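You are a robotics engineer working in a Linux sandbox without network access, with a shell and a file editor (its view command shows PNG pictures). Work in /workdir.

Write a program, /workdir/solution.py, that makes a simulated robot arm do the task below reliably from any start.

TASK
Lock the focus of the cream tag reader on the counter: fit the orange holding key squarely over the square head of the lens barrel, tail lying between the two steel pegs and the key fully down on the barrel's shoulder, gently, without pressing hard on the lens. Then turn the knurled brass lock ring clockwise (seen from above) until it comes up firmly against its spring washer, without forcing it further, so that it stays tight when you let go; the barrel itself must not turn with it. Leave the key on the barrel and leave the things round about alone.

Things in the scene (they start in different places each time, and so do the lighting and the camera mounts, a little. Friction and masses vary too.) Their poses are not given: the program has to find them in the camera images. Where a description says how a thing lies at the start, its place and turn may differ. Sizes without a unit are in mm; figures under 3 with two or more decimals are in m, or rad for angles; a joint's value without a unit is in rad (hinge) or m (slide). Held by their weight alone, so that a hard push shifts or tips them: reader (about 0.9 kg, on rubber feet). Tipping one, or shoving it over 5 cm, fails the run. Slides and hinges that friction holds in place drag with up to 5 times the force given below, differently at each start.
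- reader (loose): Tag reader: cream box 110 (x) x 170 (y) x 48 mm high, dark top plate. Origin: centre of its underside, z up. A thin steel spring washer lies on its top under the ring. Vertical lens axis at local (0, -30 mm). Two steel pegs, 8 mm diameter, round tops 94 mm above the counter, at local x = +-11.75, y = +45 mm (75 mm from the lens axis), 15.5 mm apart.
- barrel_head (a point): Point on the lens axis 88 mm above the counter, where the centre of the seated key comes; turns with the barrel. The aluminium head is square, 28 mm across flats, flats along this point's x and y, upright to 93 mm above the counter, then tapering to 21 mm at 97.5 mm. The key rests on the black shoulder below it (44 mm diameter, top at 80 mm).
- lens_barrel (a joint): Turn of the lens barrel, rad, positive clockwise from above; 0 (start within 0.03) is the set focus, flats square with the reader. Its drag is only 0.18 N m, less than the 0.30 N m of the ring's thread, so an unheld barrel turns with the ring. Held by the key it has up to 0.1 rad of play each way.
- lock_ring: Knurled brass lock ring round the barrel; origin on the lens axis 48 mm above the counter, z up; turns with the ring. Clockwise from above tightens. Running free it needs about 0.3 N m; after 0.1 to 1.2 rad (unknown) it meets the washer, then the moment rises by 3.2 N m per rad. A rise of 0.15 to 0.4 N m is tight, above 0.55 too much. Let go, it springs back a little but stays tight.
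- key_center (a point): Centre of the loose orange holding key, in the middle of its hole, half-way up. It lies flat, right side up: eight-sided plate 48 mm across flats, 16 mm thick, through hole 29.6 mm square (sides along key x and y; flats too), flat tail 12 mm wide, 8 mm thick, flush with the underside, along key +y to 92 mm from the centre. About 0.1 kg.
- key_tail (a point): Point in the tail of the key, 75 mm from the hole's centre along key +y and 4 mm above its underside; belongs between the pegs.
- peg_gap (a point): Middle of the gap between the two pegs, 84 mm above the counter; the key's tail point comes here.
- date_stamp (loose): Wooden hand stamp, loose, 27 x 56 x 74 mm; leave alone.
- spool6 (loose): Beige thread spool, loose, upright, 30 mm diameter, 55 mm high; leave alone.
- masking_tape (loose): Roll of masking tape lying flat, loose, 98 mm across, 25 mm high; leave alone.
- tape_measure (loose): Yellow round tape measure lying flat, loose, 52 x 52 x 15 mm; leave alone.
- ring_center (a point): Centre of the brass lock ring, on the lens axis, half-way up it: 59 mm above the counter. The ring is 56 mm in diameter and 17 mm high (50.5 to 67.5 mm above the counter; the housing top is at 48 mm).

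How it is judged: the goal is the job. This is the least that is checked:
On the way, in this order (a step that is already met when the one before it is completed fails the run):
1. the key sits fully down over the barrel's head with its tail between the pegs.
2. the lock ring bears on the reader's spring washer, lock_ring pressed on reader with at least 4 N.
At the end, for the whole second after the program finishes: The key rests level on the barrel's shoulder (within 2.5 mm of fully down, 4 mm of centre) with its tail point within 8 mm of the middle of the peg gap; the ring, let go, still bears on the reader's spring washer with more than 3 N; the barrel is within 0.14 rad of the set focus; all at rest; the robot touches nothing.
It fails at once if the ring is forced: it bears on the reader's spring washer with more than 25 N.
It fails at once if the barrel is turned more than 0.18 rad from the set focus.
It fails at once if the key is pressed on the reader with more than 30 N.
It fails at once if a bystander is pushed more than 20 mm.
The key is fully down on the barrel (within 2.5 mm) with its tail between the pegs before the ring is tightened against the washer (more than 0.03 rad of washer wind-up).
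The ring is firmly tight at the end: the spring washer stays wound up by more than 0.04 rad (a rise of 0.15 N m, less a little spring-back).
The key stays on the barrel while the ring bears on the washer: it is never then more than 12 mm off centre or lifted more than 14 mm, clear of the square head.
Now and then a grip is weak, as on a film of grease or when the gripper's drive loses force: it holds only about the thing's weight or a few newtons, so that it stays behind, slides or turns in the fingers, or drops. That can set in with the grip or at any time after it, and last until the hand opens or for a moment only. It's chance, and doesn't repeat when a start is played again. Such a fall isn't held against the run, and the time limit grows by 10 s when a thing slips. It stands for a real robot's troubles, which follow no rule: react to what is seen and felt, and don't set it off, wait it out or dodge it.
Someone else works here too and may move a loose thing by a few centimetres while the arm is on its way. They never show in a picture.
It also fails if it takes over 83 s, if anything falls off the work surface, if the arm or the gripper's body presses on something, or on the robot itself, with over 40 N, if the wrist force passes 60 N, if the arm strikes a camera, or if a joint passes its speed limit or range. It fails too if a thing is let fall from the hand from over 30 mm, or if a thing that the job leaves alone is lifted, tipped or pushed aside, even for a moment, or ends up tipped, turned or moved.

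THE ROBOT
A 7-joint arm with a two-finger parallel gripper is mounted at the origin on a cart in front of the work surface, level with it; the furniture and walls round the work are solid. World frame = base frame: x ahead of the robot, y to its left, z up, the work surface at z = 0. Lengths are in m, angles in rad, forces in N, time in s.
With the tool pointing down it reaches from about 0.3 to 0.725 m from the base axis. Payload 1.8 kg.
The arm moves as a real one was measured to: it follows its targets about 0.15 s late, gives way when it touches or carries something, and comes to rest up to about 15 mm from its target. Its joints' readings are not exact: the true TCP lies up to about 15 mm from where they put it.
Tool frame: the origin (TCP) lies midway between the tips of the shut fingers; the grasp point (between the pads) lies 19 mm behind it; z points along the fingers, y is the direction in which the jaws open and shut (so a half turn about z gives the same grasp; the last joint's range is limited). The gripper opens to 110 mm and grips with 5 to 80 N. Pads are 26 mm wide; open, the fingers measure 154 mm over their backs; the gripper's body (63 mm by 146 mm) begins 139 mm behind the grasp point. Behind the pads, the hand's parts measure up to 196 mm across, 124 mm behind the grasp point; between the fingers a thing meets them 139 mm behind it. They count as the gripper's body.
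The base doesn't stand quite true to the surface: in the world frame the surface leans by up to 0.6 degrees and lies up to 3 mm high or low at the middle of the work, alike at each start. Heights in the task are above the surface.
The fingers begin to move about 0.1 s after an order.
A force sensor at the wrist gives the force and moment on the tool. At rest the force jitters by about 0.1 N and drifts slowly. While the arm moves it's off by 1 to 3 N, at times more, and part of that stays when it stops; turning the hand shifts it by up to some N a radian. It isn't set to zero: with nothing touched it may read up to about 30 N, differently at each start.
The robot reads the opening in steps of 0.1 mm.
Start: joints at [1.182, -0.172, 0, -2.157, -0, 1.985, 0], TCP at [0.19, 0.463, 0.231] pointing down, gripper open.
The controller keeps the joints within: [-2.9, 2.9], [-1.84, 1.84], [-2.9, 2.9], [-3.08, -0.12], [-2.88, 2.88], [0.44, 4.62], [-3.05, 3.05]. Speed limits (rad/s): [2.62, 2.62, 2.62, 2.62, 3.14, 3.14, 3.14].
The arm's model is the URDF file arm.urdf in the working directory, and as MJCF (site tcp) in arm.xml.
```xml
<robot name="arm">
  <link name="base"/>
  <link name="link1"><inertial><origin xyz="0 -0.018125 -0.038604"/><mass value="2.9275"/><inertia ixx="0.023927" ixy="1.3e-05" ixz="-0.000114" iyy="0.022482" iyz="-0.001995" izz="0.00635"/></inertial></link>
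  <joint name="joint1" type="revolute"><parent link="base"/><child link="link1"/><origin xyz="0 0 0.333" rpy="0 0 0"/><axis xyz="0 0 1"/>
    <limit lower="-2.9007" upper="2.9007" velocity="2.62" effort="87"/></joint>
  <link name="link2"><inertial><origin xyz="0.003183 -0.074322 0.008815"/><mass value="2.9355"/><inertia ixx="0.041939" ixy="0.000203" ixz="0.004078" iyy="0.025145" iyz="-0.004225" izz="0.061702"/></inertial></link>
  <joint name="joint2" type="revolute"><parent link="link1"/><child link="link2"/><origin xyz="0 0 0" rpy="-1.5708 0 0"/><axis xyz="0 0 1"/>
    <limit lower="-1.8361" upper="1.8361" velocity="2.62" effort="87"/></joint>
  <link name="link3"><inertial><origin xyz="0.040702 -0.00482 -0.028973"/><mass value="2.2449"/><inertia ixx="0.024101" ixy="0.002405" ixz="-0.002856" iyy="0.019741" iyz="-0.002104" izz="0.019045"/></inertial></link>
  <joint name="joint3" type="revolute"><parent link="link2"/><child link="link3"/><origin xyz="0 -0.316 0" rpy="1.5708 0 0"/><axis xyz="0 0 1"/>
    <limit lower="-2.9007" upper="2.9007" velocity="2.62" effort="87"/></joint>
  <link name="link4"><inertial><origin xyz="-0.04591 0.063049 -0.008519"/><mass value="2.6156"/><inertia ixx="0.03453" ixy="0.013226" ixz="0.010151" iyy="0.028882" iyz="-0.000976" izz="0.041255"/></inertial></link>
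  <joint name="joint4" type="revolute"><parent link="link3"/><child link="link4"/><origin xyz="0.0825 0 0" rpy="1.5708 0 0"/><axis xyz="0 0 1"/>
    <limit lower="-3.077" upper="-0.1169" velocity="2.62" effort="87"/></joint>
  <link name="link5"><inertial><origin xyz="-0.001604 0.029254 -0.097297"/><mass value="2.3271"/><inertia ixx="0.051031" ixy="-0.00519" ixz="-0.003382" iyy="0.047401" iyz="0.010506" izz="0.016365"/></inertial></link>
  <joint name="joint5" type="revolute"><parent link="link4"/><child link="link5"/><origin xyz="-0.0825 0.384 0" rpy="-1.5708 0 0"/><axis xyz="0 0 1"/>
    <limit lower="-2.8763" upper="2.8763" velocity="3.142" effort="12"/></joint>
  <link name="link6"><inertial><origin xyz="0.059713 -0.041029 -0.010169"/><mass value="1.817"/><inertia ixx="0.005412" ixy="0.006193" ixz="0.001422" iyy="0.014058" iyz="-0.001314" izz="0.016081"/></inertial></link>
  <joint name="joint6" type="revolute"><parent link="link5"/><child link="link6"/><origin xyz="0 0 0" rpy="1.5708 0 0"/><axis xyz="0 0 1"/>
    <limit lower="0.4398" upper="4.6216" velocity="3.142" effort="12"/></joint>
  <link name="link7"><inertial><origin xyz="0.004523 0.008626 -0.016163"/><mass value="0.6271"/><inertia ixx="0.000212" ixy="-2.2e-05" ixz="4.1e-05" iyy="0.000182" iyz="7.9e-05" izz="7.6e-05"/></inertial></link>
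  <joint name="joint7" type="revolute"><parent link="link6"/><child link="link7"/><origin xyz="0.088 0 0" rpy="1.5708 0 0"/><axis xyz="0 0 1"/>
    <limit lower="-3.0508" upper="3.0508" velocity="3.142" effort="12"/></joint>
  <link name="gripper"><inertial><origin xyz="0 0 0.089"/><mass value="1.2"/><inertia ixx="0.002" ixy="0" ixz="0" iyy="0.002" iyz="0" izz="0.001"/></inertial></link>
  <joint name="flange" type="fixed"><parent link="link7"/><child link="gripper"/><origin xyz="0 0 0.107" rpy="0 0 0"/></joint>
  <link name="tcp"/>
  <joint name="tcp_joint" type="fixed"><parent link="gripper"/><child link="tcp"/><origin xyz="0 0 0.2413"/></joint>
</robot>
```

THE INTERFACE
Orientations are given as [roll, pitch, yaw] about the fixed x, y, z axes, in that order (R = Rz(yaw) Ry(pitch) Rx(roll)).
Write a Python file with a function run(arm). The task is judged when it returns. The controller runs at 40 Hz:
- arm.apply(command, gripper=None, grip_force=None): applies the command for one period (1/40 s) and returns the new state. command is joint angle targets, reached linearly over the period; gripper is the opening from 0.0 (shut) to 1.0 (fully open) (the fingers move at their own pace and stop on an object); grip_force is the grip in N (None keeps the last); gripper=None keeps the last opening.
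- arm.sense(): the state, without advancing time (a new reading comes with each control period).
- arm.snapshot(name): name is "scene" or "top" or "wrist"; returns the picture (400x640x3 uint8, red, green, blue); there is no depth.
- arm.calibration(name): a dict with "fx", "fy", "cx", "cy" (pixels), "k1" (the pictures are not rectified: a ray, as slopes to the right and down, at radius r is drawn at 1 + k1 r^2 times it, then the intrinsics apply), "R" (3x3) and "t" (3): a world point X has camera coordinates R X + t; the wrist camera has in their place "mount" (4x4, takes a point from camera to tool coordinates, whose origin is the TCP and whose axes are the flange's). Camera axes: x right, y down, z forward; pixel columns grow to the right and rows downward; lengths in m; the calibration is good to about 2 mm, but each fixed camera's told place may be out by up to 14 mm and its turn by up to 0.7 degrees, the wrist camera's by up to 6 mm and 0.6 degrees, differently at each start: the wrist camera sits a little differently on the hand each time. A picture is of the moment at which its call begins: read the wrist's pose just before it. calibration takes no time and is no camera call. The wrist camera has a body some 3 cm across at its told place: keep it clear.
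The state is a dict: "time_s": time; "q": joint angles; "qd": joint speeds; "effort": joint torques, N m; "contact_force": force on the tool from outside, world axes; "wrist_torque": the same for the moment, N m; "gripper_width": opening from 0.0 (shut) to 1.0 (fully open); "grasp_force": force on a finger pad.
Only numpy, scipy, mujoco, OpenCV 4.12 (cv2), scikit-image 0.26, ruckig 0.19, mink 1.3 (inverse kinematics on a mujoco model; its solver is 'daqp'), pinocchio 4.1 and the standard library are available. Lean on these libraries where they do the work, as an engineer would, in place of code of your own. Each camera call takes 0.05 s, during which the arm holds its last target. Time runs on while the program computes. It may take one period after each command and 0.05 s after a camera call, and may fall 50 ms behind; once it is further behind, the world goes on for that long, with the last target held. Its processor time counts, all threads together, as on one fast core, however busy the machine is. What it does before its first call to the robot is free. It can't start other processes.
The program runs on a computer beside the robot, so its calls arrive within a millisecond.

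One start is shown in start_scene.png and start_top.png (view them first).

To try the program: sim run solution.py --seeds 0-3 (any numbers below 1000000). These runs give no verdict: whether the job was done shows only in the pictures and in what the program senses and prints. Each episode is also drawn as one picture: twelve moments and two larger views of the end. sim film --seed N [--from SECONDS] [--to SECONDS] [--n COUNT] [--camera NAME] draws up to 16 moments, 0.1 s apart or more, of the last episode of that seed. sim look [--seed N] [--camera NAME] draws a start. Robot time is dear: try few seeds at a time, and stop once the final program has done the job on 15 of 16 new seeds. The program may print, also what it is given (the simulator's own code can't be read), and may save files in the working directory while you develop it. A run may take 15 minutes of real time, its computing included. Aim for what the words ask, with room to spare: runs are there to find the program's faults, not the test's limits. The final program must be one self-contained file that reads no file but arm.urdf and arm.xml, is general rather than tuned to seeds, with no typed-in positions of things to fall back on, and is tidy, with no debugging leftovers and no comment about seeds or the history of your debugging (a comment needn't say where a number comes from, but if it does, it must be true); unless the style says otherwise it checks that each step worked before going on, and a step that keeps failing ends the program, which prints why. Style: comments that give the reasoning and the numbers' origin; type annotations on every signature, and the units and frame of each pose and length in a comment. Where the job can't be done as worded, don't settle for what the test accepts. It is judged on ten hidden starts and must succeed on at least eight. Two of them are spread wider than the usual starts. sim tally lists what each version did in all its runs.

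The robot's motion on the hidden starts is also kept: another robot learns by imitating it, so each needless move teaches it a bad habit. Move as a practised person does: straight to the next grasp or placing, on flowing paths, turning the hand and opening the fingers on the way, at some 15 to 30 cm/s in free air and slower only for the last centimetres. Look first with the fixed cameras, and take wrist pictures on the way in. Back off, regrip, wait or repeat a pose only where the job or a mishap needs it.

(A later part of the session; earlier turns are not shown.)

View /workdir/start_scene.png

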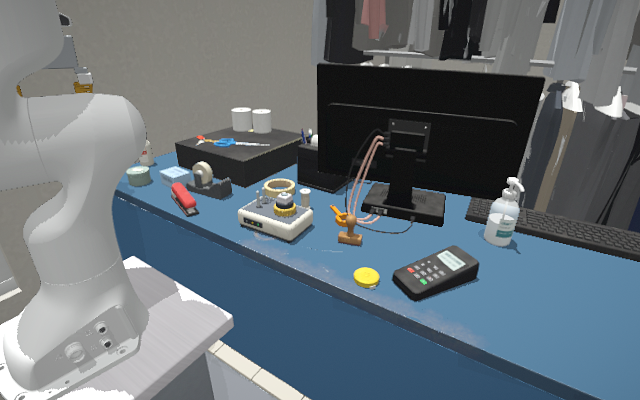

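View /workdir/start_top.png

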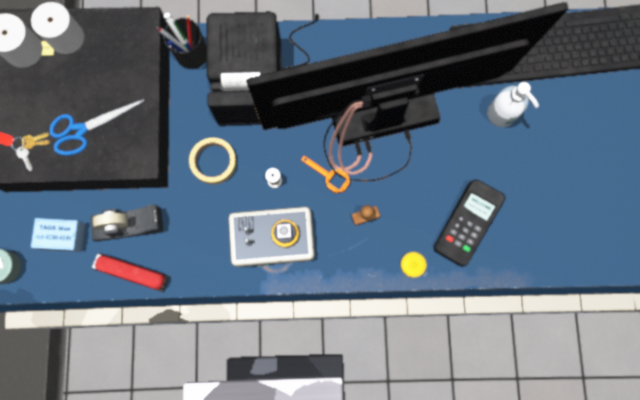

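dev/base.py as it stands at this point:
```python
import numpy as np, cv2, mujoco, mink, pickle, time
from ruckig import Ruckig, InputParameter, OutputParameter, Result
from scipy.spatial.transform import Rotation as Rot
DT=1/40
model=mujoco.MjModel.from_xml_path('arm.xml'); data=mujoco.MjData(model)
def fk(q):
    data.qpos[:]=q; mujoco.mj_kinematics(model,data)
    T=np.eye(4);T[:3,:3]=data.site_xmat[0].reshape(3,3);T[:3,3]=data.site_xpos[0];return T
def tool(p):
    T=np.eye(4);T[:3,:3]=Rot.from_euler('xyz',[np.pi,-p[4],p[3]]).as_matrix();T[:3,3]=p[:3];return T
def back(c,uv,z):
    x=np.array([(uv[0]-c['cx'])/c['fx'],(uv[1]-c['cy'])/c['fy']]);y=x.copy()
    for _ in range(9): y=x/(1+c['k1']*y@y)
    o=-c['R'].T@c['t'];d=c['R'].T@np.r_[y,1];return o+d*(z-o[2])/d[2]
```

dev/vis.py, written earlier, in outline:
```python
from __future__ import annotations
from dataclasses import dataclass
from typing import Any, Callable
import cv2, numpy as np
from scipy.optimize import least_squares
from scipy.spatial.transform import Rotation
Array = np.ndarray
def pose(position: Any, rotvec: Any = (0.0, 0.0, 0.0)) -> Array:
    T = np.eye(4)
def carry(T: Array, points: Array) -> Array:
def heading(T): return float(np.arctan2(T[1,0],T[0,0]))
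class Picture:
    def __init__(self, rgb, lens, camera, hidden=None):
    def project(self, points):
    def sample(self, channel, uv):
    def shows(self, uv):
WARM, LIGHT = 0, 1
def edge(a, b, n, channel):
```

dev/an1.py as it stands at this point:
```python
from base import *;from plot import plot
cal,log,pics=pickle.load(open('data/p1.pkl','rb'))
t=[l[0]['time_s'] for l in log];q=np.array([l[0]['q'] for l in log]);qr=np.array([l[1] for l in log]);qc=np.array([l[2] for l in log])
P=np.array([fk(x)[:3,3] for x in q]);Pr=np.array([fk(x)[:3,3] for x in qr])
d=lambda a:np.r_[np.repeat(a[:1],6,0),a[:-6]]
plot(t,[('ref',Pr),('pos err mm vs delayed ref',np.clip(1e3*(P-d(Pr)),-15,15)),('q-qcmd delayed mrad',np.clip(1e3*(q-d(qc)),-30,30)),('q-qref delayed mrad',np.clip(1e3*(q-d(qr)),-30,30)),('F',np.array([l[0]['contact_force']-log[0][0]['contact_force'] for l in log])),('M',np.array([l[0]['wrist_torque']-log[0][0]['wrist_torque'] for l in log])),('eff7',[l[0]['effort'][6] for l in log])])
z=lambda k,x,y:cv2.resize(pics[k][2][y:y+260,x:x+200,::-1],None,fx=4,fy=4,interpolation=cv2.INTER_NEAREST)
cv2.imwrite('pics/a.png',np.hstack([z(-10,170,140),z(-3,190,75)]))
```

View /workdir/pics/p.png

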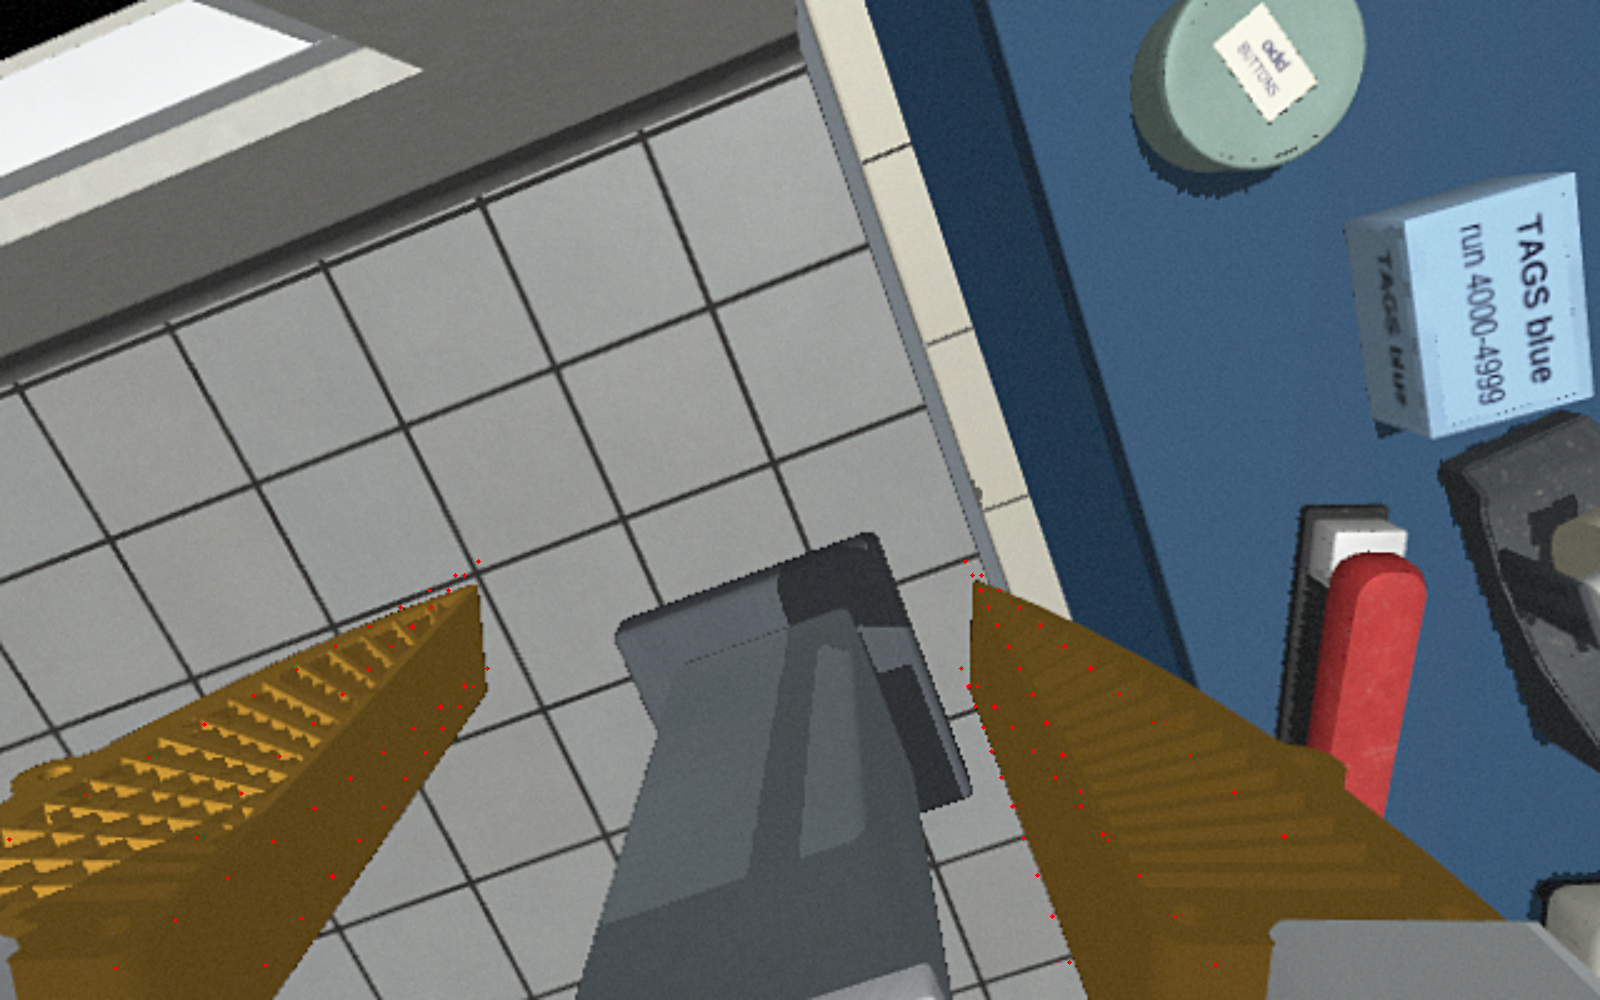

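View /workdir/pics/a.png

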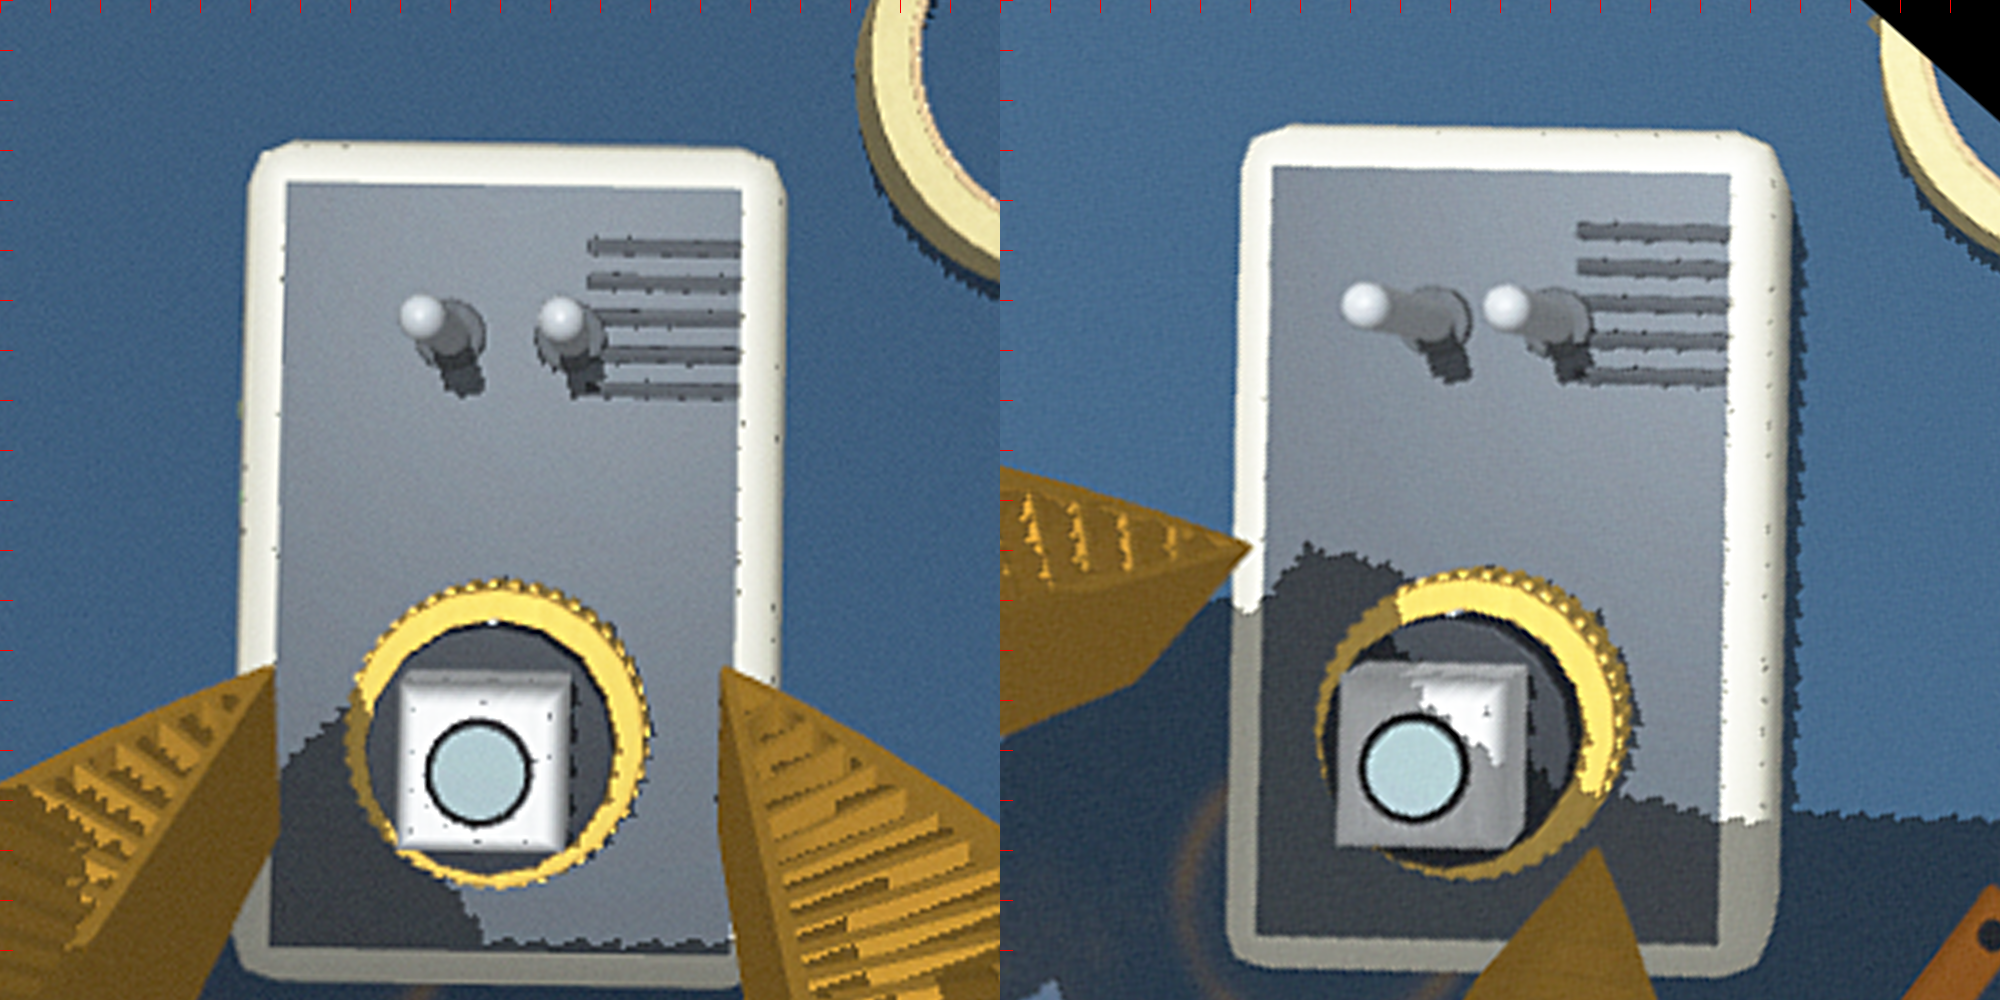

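```bash
cd /workdir; cat > dev/vis.py <<'E'
"""Fit the holding key on the tag reader's lens barrel, then tighten the lock ring.

Units are m, rad, N, N m and s throughout. A pose is a 4x4 matrix that takes points from the
thing's own frame to the frame named beside it. "World" is the base frame as the joint readings
give it. That is up to 15 mm from the truth, but hand and things are measured in it through the
same wrist camera, so the error cancels as the hand comes near.

The key's and the reader's frames here have x along the tail (from the lens towards the pegs) and
z up. The key's origin is the middle of its hole's underside; the reader's is on the lens axis at
counter height.
"""
from __future__ import annotations

from collections import deque
from dataclasses import dataclass
from typing import Any, Callable

import cv2
import mink
import mujoco
import numpy as np
from numpy.linalg import inv, norm
from numpy.typing import ArrayLike
from ruckig import InputParameter, OutputParameter, Result, Ruckig, Synchronization
from scipy.optimize import least_squares
from scipy.spatial.transform import Rotation

Array = np.ndarray

# Sizes from the task (m).
KEY_HALF, HOLE_HALF, KEY_THICK = 0.024, 0.0148, 0.016
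TAIL_HALF, TAIL_END, TAIL_THICK = 0.006, 0.092, 0.008
BODY_HALF, BODY_AHEAD, BODY_TOP = (0.085, 0.055), 0.030, 0.048   # box centre ahead of the lens
RING_RADIUS, RING_TOP = 0.028, 0.0675
SHOULDER, HEAD_TOP = 0.080, 0.0975
PAD_HALF, FULL_OPENING = 0.013, 0.110
# Sizes measured in wrist pictures (m).
PLATE_HALF = (0.076, 0.046)        # the reader's dark top plate
LENS_RIM = (0.0077, 0.0087)        # inner and outer radius of the black rim round the glass
FINGER_TAPER = 0.30                # growth of a finger's thickness per length behind its tip


class Failure(Exception):
    """A step could not be done; the text says why."""


# ---------------------------------------------------------------------------------- geometry

def pose(position: ArrayLike, rotvec: ArrayLike = (0.0, 0.0, 0.0)) -> Array:
    """The pose with this origin (m) and rotation vector (rad)."""
    matrix = np.eye(4)
    matrix[:3, :3] = cv2.Rodrigues(np.array(rotvec, float))[0]
    matrix[:3, 3] = position
    return matrix


def carry(frame: Array, points: Array) -> Array:
    """Points (..., 3) of a frame, expressed in that frame's parent."""
    return points @ frame[:3, :3].T + frame[:3, 3]


def heading(frame: Array) -> float:
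    """Direction of a frame's x axis about its parent's z axis."""
    return float(np.arctan2(frame[1, 0], frame[0, 0]))


def level(frame: Array) -> Array:
    """A world pose with its tilt taken out."""
    return pose(frame[:3, 3], (0, 0, heading(frame)))


def wrap(angle: float) -> float:
    """The same angle within +-pi."""
    return (angle + np.pi) % (2 * np.pi) - np.pi


def apart(a: Array, b: Array) -> tuple[float, float]:
    """Distance (m) and angle (rad) between two poses given in the same frame."""
    step = inv(a) @ b
    return float(norm(step[:3, 3])), float(Rotation.from_matrix(step[:3, :3]).magnitude())


# ------------------------------------------------------------------------------------ vision

WARM, LIGHT = 0, 1   # the two maps of a Picture


class Picture:
    """One camera picture, reduced to two maps whose contrasts survive the hand's hard shadow.

    WARM is red against blue: about 0.5 on key, ring and fingers, 0 on grey, -0.3 on the counter.
    LIGHT is log brightness, in which an edge is as strong in the shade as in the light.
    """

    def __init__(self, rgb: Array, lens: dict[str, Any], camera: Array) -> None:
        """`camera` is the camera's pose in the frame that all poses found will be given in."""
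        self.lens, self.camera, self.view = lens, camera, inv(camera)
        red, blue = (rgb[..., i].astype(np.float32) + 8 for i in (0, 2))   # + 8 calms dark pixels
        self.maps = [(red - blue) / (red + blue), 0.5 * np.log(red)]
        # Pixels not to be trusted, per map. Anything warm covers the reader's grey features.
        covered = cv2.dilate((self.maps[WARM] > 0.25).astype(np.uint8), np.ones((3, 3), np.uint8))
        self.hidden = [np.zeros_like(covered), covered]

    def project(self, points: Array) -> Array:
        """Pixels (..., 2) at which points (..., 3) are drawn."""
        seen = carry(self.view, points)
        slope = seen[..., :2] / np.maximum(seen[..., 2:], 0.01)
        slope = slope * (1 + self.lens["k1"] * (slope ** 2).sum(-1, keepdims=True))
        return slope * (self.lens["fx"], self.lens["fy"]) + (self.lens["cx"], self.lens["cy"])

    def sample(self, channel: int, pixels: Array) -> Array:
        """A map's values at a grid of pixels (rows, columns, 2); NaN where it can't be seen."""
        pixels = pixels.astype(np.float32)
        values = cv2.remap(self.maps[channel], pixels, None, cv2.INTER_LINEAR)
        hidden = cv2.remap(self.hidden[channel], pixels, None, cv2.INTER_NEAREST, borderValue=1)
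        return np.where(hidden, np.nan, values)

    def hide_fingers(self, tool: Array, opening: float) -> None:
        """Mask the fingers, which are as warm as the key. `opening` is the jaw gap (m)."""
        for side in (-1, 1):
            corners = np.array([(x, side * (opening / 2 + out * back), -back)
                                for x in (-PAD_HALF, PAD_HALF) for back in (0, 0.06, 0.13)
                                for out in (0, FINGER_TAPER + 0.03)])
            hull = cv2.convexHull(self.project(carry(tool, corners)).round().astype(np.int32))
            cv2.fillConvexPoly(self.hidden[WARM], hull, 1)
            cv2.polylines(self.hidden[WARM], [hull], True, 1, 3)


# An outline is a table with one row per edge point: position (3, m), direction (3) and part
# number, in the thing's own frame. Seen from the camera, the map is higher on an edge's left.

def edge(start: ArrayLike, end: ArrayLike, count: int, part: int) -> Array:
    """Outline rows spread along a straight edge, short of its corners."""
    start, span = np.array(start, float), np.subtract(end, start)
    along = np.linspace(0.12, 0.88, count)[:, None]
    return np.c_[start + along * span, np.tile(span / norm(span), (count, 1)), np.full(count, part)]


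def key_outline(eye: Array, hub: bool = True) -> Array:
    """The key's silhouette from `eye` (key frame); without `hub` only its hole and tail."""
    def wall(start: ArrayLike, end: ArrayLike, height: float, count: int, part: int) -> Array:
        # A wall that faces the eye ends at its foot, any other at its top; edges are rounded.
        outward = np.array([end[1] - start[1], start[0] - end[0]])
        z = 0.001 if outward @ (eye[:2] - start) > 0 else height - 0.001
        return edge((*start, z), (*end, z), count, part)

    hole = HOLE_HALF * np.array([(1, 1), (1, -1), (-1, -1), (-1, 1), (1, 1)])
    tail = [(0.030, -TAIL_HALF), (TAIL_END, -TAIL_HALF), (TAIL_END, TAIL_HALF), (0.030, TAIL_HALF)]
    rows = [wall(hole[i], hole[i + 1], KEY_THICK, 9, 0) for i in range(4)]
    rows += [wall(tail[i], tail[i + 1], TAIL_THICK, count, 1) for i, count in enumerate((14, 7, 14))]
    if hub:
        turn = np.pi / 8 + np.pi / 4 * np.arange(8)
        rim = KEY_HALF / np.cos(np.pi / 8) * np.c_[np.cos(turn), np.sin(turn)]
        rows += [wall(rim[i], rim[i + 1], KEY_THICK, 5, 0) for i in range(7)]
    return np.vstack(rows)


def reader_outline() -> Array:
    """The top plate's border and the lens rim. Being 50 mm apart in height they fix the tilt."""
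    corners = np.array([(1, 1), (1, -1), (-1, -1), (-1, 1), (1, 1)]) * PLATE_HALF + (BODY_AHEAD, 0)
    rows = [edge((*corners[i], BODY_TOP), (*corners[i + 1], BODY_TOP), 24, 0) for i in range(4)]
    turn = np.linspace(0, 2 * np.pi, 16, endpoint=False)
    cos, sin, ones = np.cos(turn), np.sin(turn), np.ones(16)
    for radius, way in zip(LENS_RIM, (1, -1)):
        rows.append(np.c_[radius * cos, radius * sin, HEAD_TOP * ones,
                          -way * sin, way * cos, 0 * ones, ones])
    return np.vstack(rows)


def finger_outline(opening: float) -> Array:
    """Back, tip and pad edge of each finger as the wrist camera sees them (tool frame)."""
    rows = []
    for part, side in enumerate((-1, 1)):
        y = side * opening / 2
        path = [(PAD_HALF, y + side * FINGER_TAPER * 0.04, -0.04), (PAD_HALF, y, 0),
                (-PAD_HALF, y, 0), (-PAD_HALF, y, -0.06)][::side]
        rows += [edge(path[i], path[i + 1], 14, part) for i in range(3)]
    return np.vstack(rows)


def find_edges(picture: Picture, channel: int, frame: Array, outline: Array,
               reach: int) -> tuple[Array, Array, Array, Array]:
    """Search up to `reach` pixels across each point of an outline placed at `frame`.

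    Returns the pixels found, the unit normals, and which points had an edge and were in view.
    """
    pixels = picture.project(carry(frame, outline[:, :3]))
    along = picture.project(carry(frame, outline[:, :3] + 1e-4 * outline[:, 3:6])) - pixels
    normals = along[:, ::-1] * (-1, 1) / norm(along, axis=1, keepdims=True)
    offsets = np.arange(-reach - 2, reach + 3)
    profile = picture.sample(channel, pixels[:, None] + offsets[:, None] * normals[:, None])
    in_view = np.isfinite(profile[:, reach:reach + 5]).all(axis=1)
    fall = np.nan_to_num(profile[:, :-2] - profile[:, 2:])
    nearness = 1 - 0.4 * np.abs(offsets[2:-2]) / reach
    best = np.argmax(fall[:, 1:-1] * nearness, axis=1) + 1
    before, peak, after = (fall[np.arange(len(best)), best + i] for i in (-1, 0, 1))
    fraction = np.clip(0.5 * (after - before) / np.maximum(2 * peak - before - after, 1e-6), -1, 1)
    found = pixels + (offsets[best + 1] + fraction)[:, None] * normals
    return found, normals, in_view & (peak > 0.08), in_view   # 0.08 is well above pixel noise


def fit_outline(picture: Picture, channel: int, outline: Array, guess: Array,
                spread: tuple[float, float, float]) -> Array | None:
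    """The pose near `guess` that lays an outline on the picture's edges, or None if none does.

    `spread` is how far the guess may be out in position (m), tilt and heading (rad); it settles
    what one picture shows only weakly, chiefly the tilt.
    """
    scale = np.array([spread[0]] * 3 + [spread[1]] * 2 + [spread[2]])

    def placed(change: Array) -> Array:
        return guess @ pose(change[:3] * scale[:3], change[3:] * scale[3:])

    def misses(change: Array) -> Array:
        return ((picture.project(carry(placed(change), outline[:, :3])) - found) * normals).sum(1)

    def cost(change: Array) -> Array:
        return np.r_[misses(change)[usable], 0.7 * change]

    change = np.zeros(6)
    for reach, tolerance in ((8, 1.5), (4, 0.7), (2, 0.5)):   # pixels
        found, normals, usable, in_view = find_edges(picture, channel, placed(change), outline, reach)
        if usable.sum() < 25:
            return None
        change = least_squares(cost, change, loss="soft_l1", f_scale=tolerance, max_nfev=6).x
    agrees = usable & (np.abs(misses(change)) < 1.0)
    # Every part must bear the pose out, lest half a thing pass for the whole.
    for part in (outline[:, 6] == number for number in (0, 1)):
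        if (agrees & part).sum() < 0.55 * (in_view & part).sum():
            return None
    return placed(change)


@dataclass(frozen=True)
class Pattern:
    """A coarse likeness of a thing lying level, for finding it without a good guess."""
    layers: tuple[tuple[int, float], ...]                     # map and height (m) of each layer
    regions: Callable[[Array, Array], list[tuple[Array, Array]]]   # (x, y) -> high, low per layer
    radius: float                                             # m, encloses all regions
    least: float                                              # contrast that counts as found


def key_regions(x: Array, y: Array) -> list[tuple[Array, Array]]:
    """The warm hub and the warm tail, each against its surroundings (key frame, m)."""
    radius, square = np.hypot(x, y), np.maximum(abs(x), abs(y))
    beside = (x > 0.034) & (x < TAIL_END)
    hub = (radius < KEY_HALF) & (square > HOLE_HALF)
    round_hub = (square < 0.011) | ((radius > 0.029) & (radius < 0.035) & (x < 0.02))
    return [(hub, round_hub),
            (beside & (abs(y) < TAIL_HALF), beside & (abs(y) > 0.009) & (abs(y) < 0.016))]


def reader_regions(x: Array, y: Array) -> list[tuple[Array, Array]]:
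    """The cream border, and the warm ring that tells its ends apart (reader frame, m)."""
    outside = np.maximum(abs(x - BODY_AHEAD) - BODY_HALF[0], abs(y) - BODY_HALF[1])
    radius = np.hypot(x, y)
    return [(abs(outside + 0.0045) < 0.0045, abs(abs(outside + 0.0045) - 0.009) < 0.003),
            (abs(radius - 0.025) < 0.003, abs(radius - 0.036) < 0.004)]


KEY = Pattern(((WARM, KEY_THICK / 2), (WARM, TAIL_THICK / 2)), key_regions, 0.096, 0.35)
READER = Pattern(((LIGHT, BODY_TOP), (WARM, RING_TOP - 0.004)), reader_regions, 0.141, 0.18)


def search(picture: Picture, pattern: Pattern, around: Array, extent: tuple[float, float],
           swing: float) -> Array | None:
    """Best level world pose within +-`extent` (world x, y; m) and +-`swing` (rad) of `around`."""
    cell, turn_step = 0.003, 0.08   # m, rad: near enough for fit_outline to take over

    def grid(half_x: float, half_y: float) -> list[Array]:
        return np.meshgrid(*(cell * np.arange(-round(h / cell), round(h / cell) + 1)
                             for h in (half_x, half_y)), indexing="ij")

    x, y = grid(extent[0] + pattern.radius, extent[1] + pattern.radius)
    plans = []
    for channel, height in pattern.layers:
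        points = around[:3, 3] + np.dstack([x, y, np.full_like(x, height)])
        plan = picture.sample(channel, picture.project(points))
        if np.isnan(plan).all():
            return None
        plans.append(np.nan_to_num(plan, nan=np.nanmedian(plan)).astype(np.float32))
    u, v = grid(pattern.radius, pattern.radius)
    best_score, best = pattern.least, None
    for yaw in heading(around) + np.arange(-swing, swing + 1e-6, turn_step):
        cos, sin = np.cos(yaw), np.sin(yaw)
        score = 0.0
        for plan, (high, low) in zip(plans, pattern.regions(cos * u + sin * v, cos * v - sin * u)):
            kernel = (high / high.sum() - low / low.sum()).astype(np.float32)
            score = score + cv2.matchTemplate(plan, kernel, cv2.TM_CCORR) / len(plans)
        if score.max() > best_score:
            best_score = score.max()
            shift = np.unravel_index(score.argmax(), score.shape) - (np.array(score.shape) - 1) / 2
            best = pose(around[:3, 3] + (*(cell * shift), 0), (0, 0, yaw))
    return best


def calibrate_mount(rgb: Array, lens: dict[str, Any], opening: float) -> Array | None:
    """The wrist camera's pose in the tool frame, corrected by where it sees the fingers.

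    The told mount puts the fingertips up to 8 mm out, as much as the jaws clear the key by.
    """
    picture, outline = Picture(rgb, lens, lens["mount"]), finger_outline(opening)
    steps = np.arange(-0.010, 0.0101, 0.002)
    guesses = [pose((x, y, 0)) for x in steps for y in steps]
    guess = max(guesses, key=lambda frame: find_edges(picture, WARM, frame, outline, 2)[2].sum())
    tool = fit_outline(picture, WARM, outline, guess, (0.005, 0.005, 0.005))
    return None if tool is None else inv(tool) @ lens["mount"]
E
cat > dev/an4.py <<'E'
from base import fk,pickle,time;import vis;from vis import *
np.set_printoptions(precision=2,suppress=True,linewidth=160)
cv2.setNumThreads(1)
cal,log,pics=pickle.load(open('data/p1.pkl','rb'))
def show(T): return None if T is None else np.r_[T[:3,3]*1e3,Rotation.from_matrix(T[:3,:3]).as_euler('xyz',degrees=True)]
c=cal['top'];V=np.eye(4);V[:3,:3]=c['R'];V[:3,3]=c['t'];p=Picture(pics[0][2],c,inv(V))
t=time.time();key=search(p,KEY,pose((.52,0,0)),(.2,.42),np.pi);print(show(key),time.time()-t);rd=search(p,READER,pose((.52,0,0)),(.2,.42),np.pi);print(show(rd),time.time()-t)
L=cal['wrist']
for k in (1,4,8,12,15,19,22):
    t=time.time();m=calibrate_mount(pics[k][2],L,pics[k][1]['gripper_width']*.11);print('mount',None if m is None else show(m@inv(L['mount'])),time.time()-t)
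mount=calibrate_mount(pics[1][2],L,.11)
for n,s,im in pics[4:]:
    T=fk(s['q']);p=Picture(im,L,T@mount);p.hide_fingers(T,s['gripper_width']*.11)
    t=time.time();g=search(p,KEY,key,(.05,.05),.4);t1=time.time()
    k=None if g is None else fit_outline(p,WARM,key_outline(carry(inv(g),p.camera[:3,3])),g,(.01,.01,.1));t2=time.time()
    g2=search(p,READER,rd,(.05,.05),.4);t3=time.time()
    r=None if g2 is None else fit_outline(p,LIGHT,reader_outline(),g2,(.01,.015,.1))
    print((T[:3,3]*1e3).round(),g is not None,show(k),g2 is not None,show(r),np.diff([t,t1,t2,t3,time.time()])*1e3)
E
OMP_NUM_THREADS=1 OPENBLAS_NUM_THREADS=1 python dev/an4.py
```

```text
[ 484.   -126.      0.      0.      0.     35.43] 0.5253763198852539
[469.    6.    0.    0.    0.   72.1] 0.8196525573730469
mount [ 1.98 -0.66  3.58 -0.21 -0.24  0.74] 0.13125133514404297
mount None 0.10250353813171387
mount None 0.0850226879119873
mount [ 3.22 -0.57  2.87  0.99  6.57  1.63] 0.11978459358215332
mount [ 2.59 -0.64  2.72  0.16  4.34  0.84] 0.13112425804138184
mount None 0.12665271759033203
mount None 0.11733651161193848
[360. 162. 188.] True [ 476.81 -138.37    9.2    -0.05    0.15   35.5 ] True [466.35  -6.11   3.23   0.16   0.09  71.27] [151.93  50.47 197.45  44.96]
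[426.  23. 176.] True [ 478.04 -139.87    6.08   -0.31    0.19   35.81] True [467.37  -5.43  -1.5   -0.41   0.26  71.5 ] [140.14  42.17 192.24  46.14]
[ 498. -107.  162.] True [ 478.98 -138.84    6.03   -0.13   -0.17   35.74] True [467.14  -2.68  -3.81  -0.67   0.73  71.45] [143.41  47.25 187.55  45.48]
[ 529. -129.  147.] True [ 479.09 -138.33    5.41   -0.21    0.06   35.66] True [466.61  -1.5   -3.89  -0.69   0.92  71.38] [159.62  43.57 301.08  48.07]
[ 529. -129.  148.] True [ 479.14 -138.23    5.12   -0.22    0.03   35.62] True [466.72  -1.54  -3.76  -0.7    0.94  71.42] [163.15  34.99 170.27  37.7 ]
[ 529. -129.  148.] True [ 479.12 -138.26    5.18   -0.19    0.03   35.63] True [466.68  -1.53  -3.81  -0.69   0.94  71.41] [120.29  35.4  162.87  40.42]
[ 536. -127.   91.] True [ 479.45 -136.22    4.88   -0.26    0.13   35.76] True [466.83   0.23  -2.04  -0.67   0.97  71.62] [119.62  35.   165.96  39.46]
[ 539. -129.   44.] True [ 479.85 -134.92    4.52   -0.28    0.21   35.87] False None [119.31  36.   163.5    0.61]
[ 539. -128.   46.] True [ 479.78 -134.95    4.37   -0.13    0.33   35.89] False None [119.18  34.94 202.98   0.72]
[ 539. -125.   46.] True [ 479.8  -134.91    4.61   -0.08    0.25   35.9 ] True [467.4    1.51   0.98  -0.11   0.51  71.72] [152.93  58.42 218.82  46.89]
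[ 527. -127.  170.] True [ 478.7  -138.7     5.62   -0.19   -0.02   35.59] True [466.3   -1.82  -4.62  -0.63   0.85  71.38] [142.19  47.53 212.56  54.29]
[ 524. -122.  158.] True [ 478.58 -138.69    5.07   -0.23   -0.11   35.6 ] True [466.32  -2.01  -4.15  -0.66   0.9   71.37] [144.57  49.58 205.11  54.15]
[506. -56. 155.] True [ 478.18 -139.22    6.27   -0.32    0.02   35.79] True [466.5   -4.06  -3.54  -0.79   0.66  71.41] [139.17  42.36 202.86  50.02]
[469.   1. 160.] False None True [466.9   -6.65  -2.11  -0.56   0.85  71.57] [217.3    0.   206.95  43.99]
[467.   5. 160.] False None True [466.86  -6.78  -1.88  -0.54   0.87  71.62] [133.51   0.   176.98  42.15]
[467.   6. 160.] False None True [466.77  -6.79  -1.93  -0.52   0.93  71.56] [132.75   0.   170.84  31.62]
[475.   5. 123.] False None True [466.7   -5.06  -0.98  -0.58   0.88  71.63] [109.04   0.   143.17  27.58]
[471.   4. 123.] True [ 481.81 -138.06    8.41   -0.49    0.44   35.67] True [471.56  -4.9    0.21  -0.88   0.57  71.6 ] [106.28  35.75 143.08  40.76]
[470.   6. 125.] True [ 479.09 -137.3     6.13   -0.72   -0.13   36.05] True [467.14  -2.82  -0.14  -1.02   0.4   71.61] [107.34  34.63 142.15  36.52]
```

```bash
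cd /workdir; python - <<'E'
s=open('dev/vis.py').read()
a=s.index('    def placed(change');b=s.index('    # Every part must')
s=s[:a]+'''    nudges = np.array([pose(row[:3], row[3:]) for row in np.diag(scale * 1e-3)])
    frame, change = guess, np.zeros(6)   # the change is in units of the spread
    for reach, tolerance in ((8, 2.0), (4, 1.0), (2, 0.6), (2, 0.5)):   # pixels
        found, normals, usable, in_view = find_edges(picture, channel, frame, outline, reach)
        if usable.sum() < 25:
            return None
        pixels = picture.project(np.array([carry(frame @ n, outline[:, :3])
                                           for n in (np.eye(4), *nudges)]))
        misses = ((pixels - found) * normals).sum(-1)
        slopes = (misses[1:] - misses[0]).T * 1e3
        wanted = slopes @ change - misses[0]
        weights = usable / (1 + (misses[0] / reach) ** 2)
        for _ in range(5):   # least squares with Cauchy weights, so stray edges count for little
            change = np.linalg.solve(slopes.T * weights @ slopes + 0.5 * np.eye(6),
                                     slopes.T * weights @ wanted)
            left = slopes @ change - wanted
            weights = usable / (1 + (left / tolerance) ** 2)
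        frame = guess @ pose(*np.split(change * scale, 2))
    agrees = usable & (np.abs(left) < 1.0)
'''+s[b:]
s=s.replace('    return placed(change)','    return frame').replace('scale[2]])\n\n','scale[2]])\n').replace('from scipy.optimize import least_squares\n','')
open('dev/vis.py','w').write(s)
E
cat > dev/an5.py <<'E'
from base import fk,pickle,time;import vis;from vis import *
np.set_printoptions(precision=2,suppress=True,linewidth=200)
cal,log,pics=pickle.load(open('data/p1.pkl','rb'));L=cal['wrist']
# silhouette of fingers back-projected on the planes x=+13 (back edge), z=0 (tip), y=+-w/2 (pad edge)
for k in (1,12):
    n,s,im=pics[k];w=s['gripper_width']*.11;print('w',w)
    p=Picture(im,L,L['mount']);o=finger_outline(w);G=pose((-.005,-.0008,0))
    f,nr,u,v=find_edges(p,WARM,G,o,8);px=p.project(carry(G,o[:,:3]))
    print(np.where(u,((f-px)*nr).sum(1),np.nan).reshape(6,-1))
import cProfile
p=Picture(im,L,fk(s['q'])@L['mount'])
cProfile.run('search(p,KEY,pose((.48,-.13,0),(0,0,.6)),(.05,.05),.4)',sort='tottime')
E
OMP_NUM_THREADS=1 OPENBLAS_NUM_THREADS=1 python dev/an5.py | head -36;OMP_NUM_THREADS=1 OPENBLAS_NUM_THREADS=1 python dev/an4.py
```

```text
w 0.1100438009049774
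[[ 1.11  1.18  1.13  1.12  0.95  0.83  0.98  1.18  1.03  0.86  0.73  0.66  1.38  1.2 ]
 [-0.1   0.08  0.28  0.53  0.27 -0.15  0.05  0.35  0.61 -0.1  -0.03  0.03  0.32  0.5 ]
 [ 1.5   1.96  2.54  2.96  3.6   3.64  4.04  4.56  5.14  5.84  5.79  6.16  6.93  6.75]
 [-0.94   nan   nan -2.03  3.8   5.69  9.    7.97  7.83  7.11  6.42  5.99  5.06  4.32]
 [-4.   -4.09 -4.23 -4.24 -3.56 -3.48 -3.47 -3.6  -3.74 -3.86 -3.94 -4.07 -4.26 -4.19]
 [-3.92 -3.88 -4.19 -4.21 -4.65 -4.84 -4.98 -5.1  -5.03 -5.76 -5.83 -5.85 -6.13 -6.06]]
w 0.06600398190045248
[[ 1.94  5.24   nan   nan   nan   nan   nan  9.     nan   nan  8.09  1.06  1.73  1.86]
 [ 1.25  1.4   1.46  1.27  1.48  1.35  1.36  1.03  1.31  1.16  1.06  1.22  1.04  1.02]
 [ 1.6   2.1   2.34  3.1   3.41  4.12  4.52  5.14  5.33  5.96  6.56  6.71  7.12  8.04]
 [  nan   nan   nan   nan   nan   nan  9.    9.    8.37  7.54  6.94  5.77  5.19  4.6 ]
 [-3.11 -3.12 -3.15 -3.23 -3.27 -2.99 -3.04 -3.07 -3.18 -3.18 -3.23 -3.24 -3.25 -3.09]
 [-3.32 -3.38 -3.43 -3.43 -3.74 -3.69 -3.93 -3.94 -4.17 -4.36 -4.53 -4.56 -4.68 -5.  ]]
         655 function calls (653 primitive calls) in 0.131 seconds

   Ordered by: internal time

   ncalls  tottime  percall  cumtime  percall filename:lineno(function)
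       22    0.115    0.005    0.115    0.005 {matchTemplate}
        1    0.005    0.005    0.130    0.130 vis.py:267(search)
       66    0.002    0.000    0.002    0.000 {method 'reduce' of 'numpy.ufunc' objects}
       11    0.002    0.000    0.002    0.000 vis.py:245(key_regions)
        2    0.001    0.001    0.003    0.001 vis.py:103(project)
        4    0.001    0.000    0.001    0.000 {remap}
        2    0.001    0.000    0.001    0.000 vis.py:56(carry)
        6    0.000    0.000    0.001    0.000 vis.py:273(<genexpr>)
        4    0.000    0.000    0.000    0.000 {Rodrigues}
        2    0.000    0.000    0.000    0.000 {method 'partition' of 'numpy.ndarray' objects}
       26    0.000    0.000    0.000    0.000 {method 'astype' of 'numpy.ndarray' objects}
       55    0.000    0.000    0.000    0.000 {built-in method builtins.abs}
        1    0.000    0.000    0.131    0.131 {built-in method builtins.exec}
       46    0.000    0.000    0.002    0.000 {method 'sum' of 'numpy.ndarray' objects}
        2    0.000    0.000    0.000    0.000 _shape_base_impl.py:676(dstack)
       14    0.000    0.000    0.001    0.000 {method 'max' of 'numpy.ndarray' objects}
        2    0.000    0.000    0.000    0.000 _type_check_impl.py:373(nan_to_num)
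[ 484.   -126.      0.      0.      0.     35.43] 0.7175533771514893
[469.    6.    0.    0.    0.   72.1] 1.2070343494415283
mount [ 2.84 -0.79  4.08 -0.38 -0.04  0.24] 0.07416892051696777
mount None 0.06371879577636719
mount None 0.06943297386169434
mount None 0.06419920921325684
mount None 0.06480145454406738
mount None 0.06547713279724121
mount None 0.06238389015197754
[360. 162. 188.] True [ 480.76 -137.04    8.63   -0.06    0.02   35.91] True [469.05  -4.46   3.14  -0.02   0.09  71.73] [117.19   9.44 149.7    7.52]
[426.  23. 176.] True [ 480.72 -138.72    6.21   -0.28    0.11   36.19] True [468.95  -4.45  -1.62  -0.6    0.22  71.93] [111.04   7.27 150.72   6.93]
[ 498. -107.  162.] True [ 480.58 -138.6     5.23   -0.16   -0.15   36.22] True [467.72  -2.4   -4.69  -0.98   0.64  71.88] [107.35   7.29 148.27   7.21]
[ 529. -129.  147.] True [ 480.42 -138.35    4.43   -0.25    0.02   36.13] True [466.95  -1.55  -4.92  -0.99   0.87  71.82] [113.09   6.64 143.97   6.63]
[ 529. -129.  148.] True [ 480.52 -138.24    4.13   -0.25   -0.01   36.11] True [467.07  -1.59  -4.8   -1.01   0.9   71.85] [107.36   6.79 148.95   7.01]
[ 529. -129.  148.] True [ 480.49 -138.28    4.18   -0.23   -0.     36.12] True [467.03  -1.58  -4.85  -1.01   0.89  71.85] [108.01   6.77 143.01   6.69]
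[ 536. -127.   91.] True [ 480.51 -136.2     3.84   -0.32    0.06   36.23] True [466.86   0.21  -3.05  -0.91   0.96  72.09] [120.67   9.83 153.64   7.11]
[ 539. -129.   44.] True [ 480.68 -134.81    3.57   -0.31    0.08   36.34] False None [102.32   6.95 141.39   0.53]
[ 539. -128.   46.] True [ 480.6  -134.85    3.34   -0.25    0.19   36.35] False None [116.51   7.17 151.53   0.47]
[ 539. -125.   46.] True [ 480.64 -134.83    3.59   -0.23    0.13   36.36] False None [108.33   6.63 143.63   0.47]
[ 527. -127.  170.] True [ 480.19 -138.77    4.59   -0.23   -0.03   36.05] True [466.83  -1.91  -5.66  -0.96   0.79  71.81] [115.09   7.49 151.4    8.09]
[ 524. -122.  158.] True [ 480.09 -138.66    4.15   -0.26   -0.13   36.08] True [466.79  -1.96  -5.21  -0.97   0.82  71.78] [109.38   7.21 143.78   7.04]
[506. -56. 155.] True [ 479.99 -138.72    5.35   -0.29   -0.04   36.23] True [467.34  -3.5   -4.16  -1.09   0.51  71.87] [108.45   7.04 181.9   10.08]
[469.   1. 160.] False None True [467.95  -5.46  -2.44  -0.79   0.66  72.06] [125.95   0.   156.47   8.2 ]
[467.   5. 160.] False None True [467.95  -5.53  -2.19  -0.77   0.66  72.09] [119.55   0.   210.6    9.28]
[467.   6. 160.] False None True [467.87  -5.55  -2.24  -0.75   0.72  72.02] [146.3    0.   187.56   8.52]
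[475.   5. 123.] False None True [467.64  -3.99  -1.23  -0.85   0.69  72.05] [123.81   0.   163.41   7.05]
[471.   4. 123.] True [ 482.78 -137.04    6.9    -0.28    0.17   36.22] True [471.28  -3.62  -0.18  -0.84   0.31  72.03] [107.02   7.11 145.14   7.3 ]
[470.   6. 125.] True [ 481.41 -136.88    5.64   -0.42   -0.11   36.51] True [468.39  -2.4   -0.57  -1.24   0.38  72.13] [124.96  12.3  164.02   9.24]
```

```bash
cd /workdir; python - <<'E'
s=open('dev/vis.py').read()
s=s.replace('''        plans.append(np.nan_to_num(plan, nan=np.nanmedian(plan)).astype(np.float32))
''','''        spectra.append(fft.rfft2(np.nan_to_num(plan, nan=np.nanmedian(plan)), shape))
''').replace('    plans = []\n','    shape, spectra = [fft.next_fast_len(n, real=True) for n in x.shape], []\n')
a=s.index('        score = 0.0\n');b=s.index('        if score.max() > best_score')
s=s[:a]+'''        kernels = [(high / high.sum() - low / low.sum()).astype(np.float32)
                   for high, low in pattern.regions(cos * u + sin * v, cos * v - sin * u)]
        product = sum(plan * fft.rfft2(kernel, shape).conj() for plan, kernel in zip(spectra, kernels))
        rows, columns = np.subtract(x.shape, u.shape) + 1
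        score = fft.irfft2(product, shape)[:rows, :columns] / len(kernels)
'''+s[b:]
s=s.replace('from scipy.spatial','from scipy import fft\nfrom scipy.spatial')
open('dev/vis.py','w').write(s)
E
cat > dev/an6.py <<'E'
from base import fk,pickle,time;import vis;from vis import *
from scipy.optimize import least_squares
np.set_printoptions(precision=2,suppress=True,linewidth=200)
cal,log,pics=pickle.load(open('data/p1.pkl','rb'));L=cal['wrist']
def fo(w,par):
    rows=[]
    for part,side in enumerate((-1,1)):
        y=side*(w/2+par[2]);P=par[3]
        path=[(P,y+side*(par[1]+par[0]*.04),-.04),(P,y+side*par[1],0),(P,y,0),(-P,y,0),(-P,y,-.06)]
        e=[(0,1),(2,3),(3,4)]
        rows+=[edge(*(path[a],path[b])[::side],14,part) for a,b in e]
    return np.vstack(rows)
PP=[(Picture(pics[k][2],L,L['mount']),pics[k][1]['gripper_width']*.11) for k in (1,8,12,15,19)]
x=np.r_[-.004,0,-.004,0,0,0,.42,0.0005,0,.013]
for reach in (8,4,2,2):
    D=[find_edges(p,WARM,pose(x[:3],x[3:6]),fo(w,x[6:]),reach) for p,w in PP]
    def r(x):return np.r_[np.concatenate([((p.project(carry(pose(x[:3],x[3:6]),fo(w,x[6:])[:,:3]))-d[0])*d[1]).sum(1)*d[2] for (p,w),d in zip(PP,D)]),x[3:6]/.02]
    o=least_squares(r,x,loss='soft_l1',f_scale=.5,x_scale='jac');x=o.x
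print(x*1e3);print(o.fun[:168].reshape(-1,14))
# reader dims with the known outer silhouette
m=inv(pose(x[:3],x[3:6]))@L['mount']
for k in (7,15,18,20,21,22):
    n,s,im=pics[k];T=fk(s['q']);p=Picture(im,L,T@m)
    g=fit_outline(p,LIGHT,reader_outline(),search(p,READER,pose((.469,0,0),(0,0,1.25)),(.03,.03),.1),(.01,.03,.1));o=reader_outline()
    f,nr,u,v=find_edges(p,LIGHT,g,o,2);res=np.where(u,((f-p.project(carry(g,o[:,:3])))*nr).sum(1),np.nan)
    eye=carry(inv(g),p.camera[:3,3]);out=[]
    for ax,sg in((0,1),(1,-1),(0,-1),(1,1)):
        c=np.array([.03,0,0.]);nn=np.zeros(3);nn[ax]=sg;tt=np.cross([0,0,1],nn);R=.007
        d=eye@nn-c@nn-BODY_HALF[ax]
        if d>0: out.append(np.nan);continue
        cc=c+nn*(BODY_HALF[ax]-R)+[0,0,.048-R];vv=eye-cc;vv-=tt*(vv@tt);vv/=norm(vv);pp=cc+R*(nn*vv[2]-np.array([0,0,1])*(vv@nn))
        e=edge(pp-.04*tt,pp+.04*tt,15,0);p.hidden[0][:]=0;f,nr,u,v=find_edges(p,WARM,g,e,4);out.append(np.median(((f-p.project(carry(g,e[:,:3])))*nr).sum(1)[u]))
    print(g[:3,3]*1e3,np.nanmedian(res[:96].reshape(4,-1),1),np.nanmedian(res[96:].reshape(2,-1),1),'outer',np.array(out))
E
OMP_NUM_THREADS=1 OPENBLAS_NUM_THREADS=1 python dev/an6.py
```

```text
[ -3.23   0.94  -5.45   7.94  -4.37  -3.47 489.84   4.29  -0.29  12.61]
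[[ 0.2   0.39  0.15 -0.2  -0.54 -0.56  0.01 -0.02 -0.11  0.01  0.09  0.49  0.34  0.88]
 [ 0.26  0.14 -0.11 -0.25 -0.51  0.31  0.17 -0.05 -0.18 -0.48  0.27  0.07 -0.16 -0.34]
 [ 0.24  0.39  0.71 -0.12  0.17  0.09 -0.05  0.07 -0.45 -0.27 -0.21 -0.07 -0.11 -0.03]
 [ 0.36  0.18  0.1  -0.11 -0.26 -0.41  0.03  0.   -0.05 -0.17  0.11  0.15  0.48  0.64]
 [ 0.02  0.11  0.26  0.27 -0.4  -0.5  -0.49 -0.37 -0.29 -0.17 -0.09  0.03  0.2   0.16]
 [ 0.16 -0.21  0.19  0.04 -0.08 -0.09  0.15  0.38  0.18  0.13  0.46  0.13  0.77  0.07]
 [ 0.3   0.34  0.14 -0.14 -0.02 -0.11 -0.18 -0.12 -0.58 -0.3  -0.22  0.02  0.11  0.23]
 [ 0.1   0.05  0.09 -0.05  0.09 -0.1   0.05  0.1   0.03  0.05  0.18  0.04  0.14 -0.  ]
 [-0.09 -0.37 -0.02  0.01 -0.04 -0.1  -0.16 -0.05 -0.12 -0.01 -0.04 -0.1  -0.13 -0.15]
 [ 0.38  0.16  0.07 -0.12 -0.32 -0.17 -0.13 -0.24 -0.24 -0.21 -0.07  0.25  0.21  0.33]
 [ 0.03  0.07  0.08  0.12  0.13 -0.09 -0.07 -0.03  0.01 -0.05 -0.04  0.01 -0.02 -0.1 ]
 [ 0.02 -0.09  0.05 -0.14  0.04 -0.07  0.04 -0.03 -0.01 -0.06 -0.05  0.09 -0.06 -0.06]]
[468.14  -0.89  -6.1 ] [-0.03  0.13 -0.02  0.07] [-0.05 -0.71] outer [-0.18   nan   nan -0.19]
[468.04  -1.26  -6.34] [-0.05  0.17 -0.08  0.09] [-0.12 -0.79] outer [-0.32   nan   nan -0.21]
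[468.56  -4.19  -3.37] [-0.12  0.72 -0.09  0.3 ] [-0.19 -0.52] outer [1.09 0.25 0.02 0.77]
[468.24  -2.85  -2.46] [-0.09  0.92 -0.05  0.31] [-0.09 -0.61] outer [ 1.05  0.3  -0.28  0.29]
[470.94  -2.68  -1.51] [-0.13  0.83 -0.11  0.37] [-0.03 -0.8 ] outer [ 1.49 -1.03 -0.32  1.75]
[469.43  -1.93  -1.86] [-0.13  0.41 -0.18  0.31] [ 0.01 -0.93] outer [ 1.19   nan -0.26 -0.71]
```

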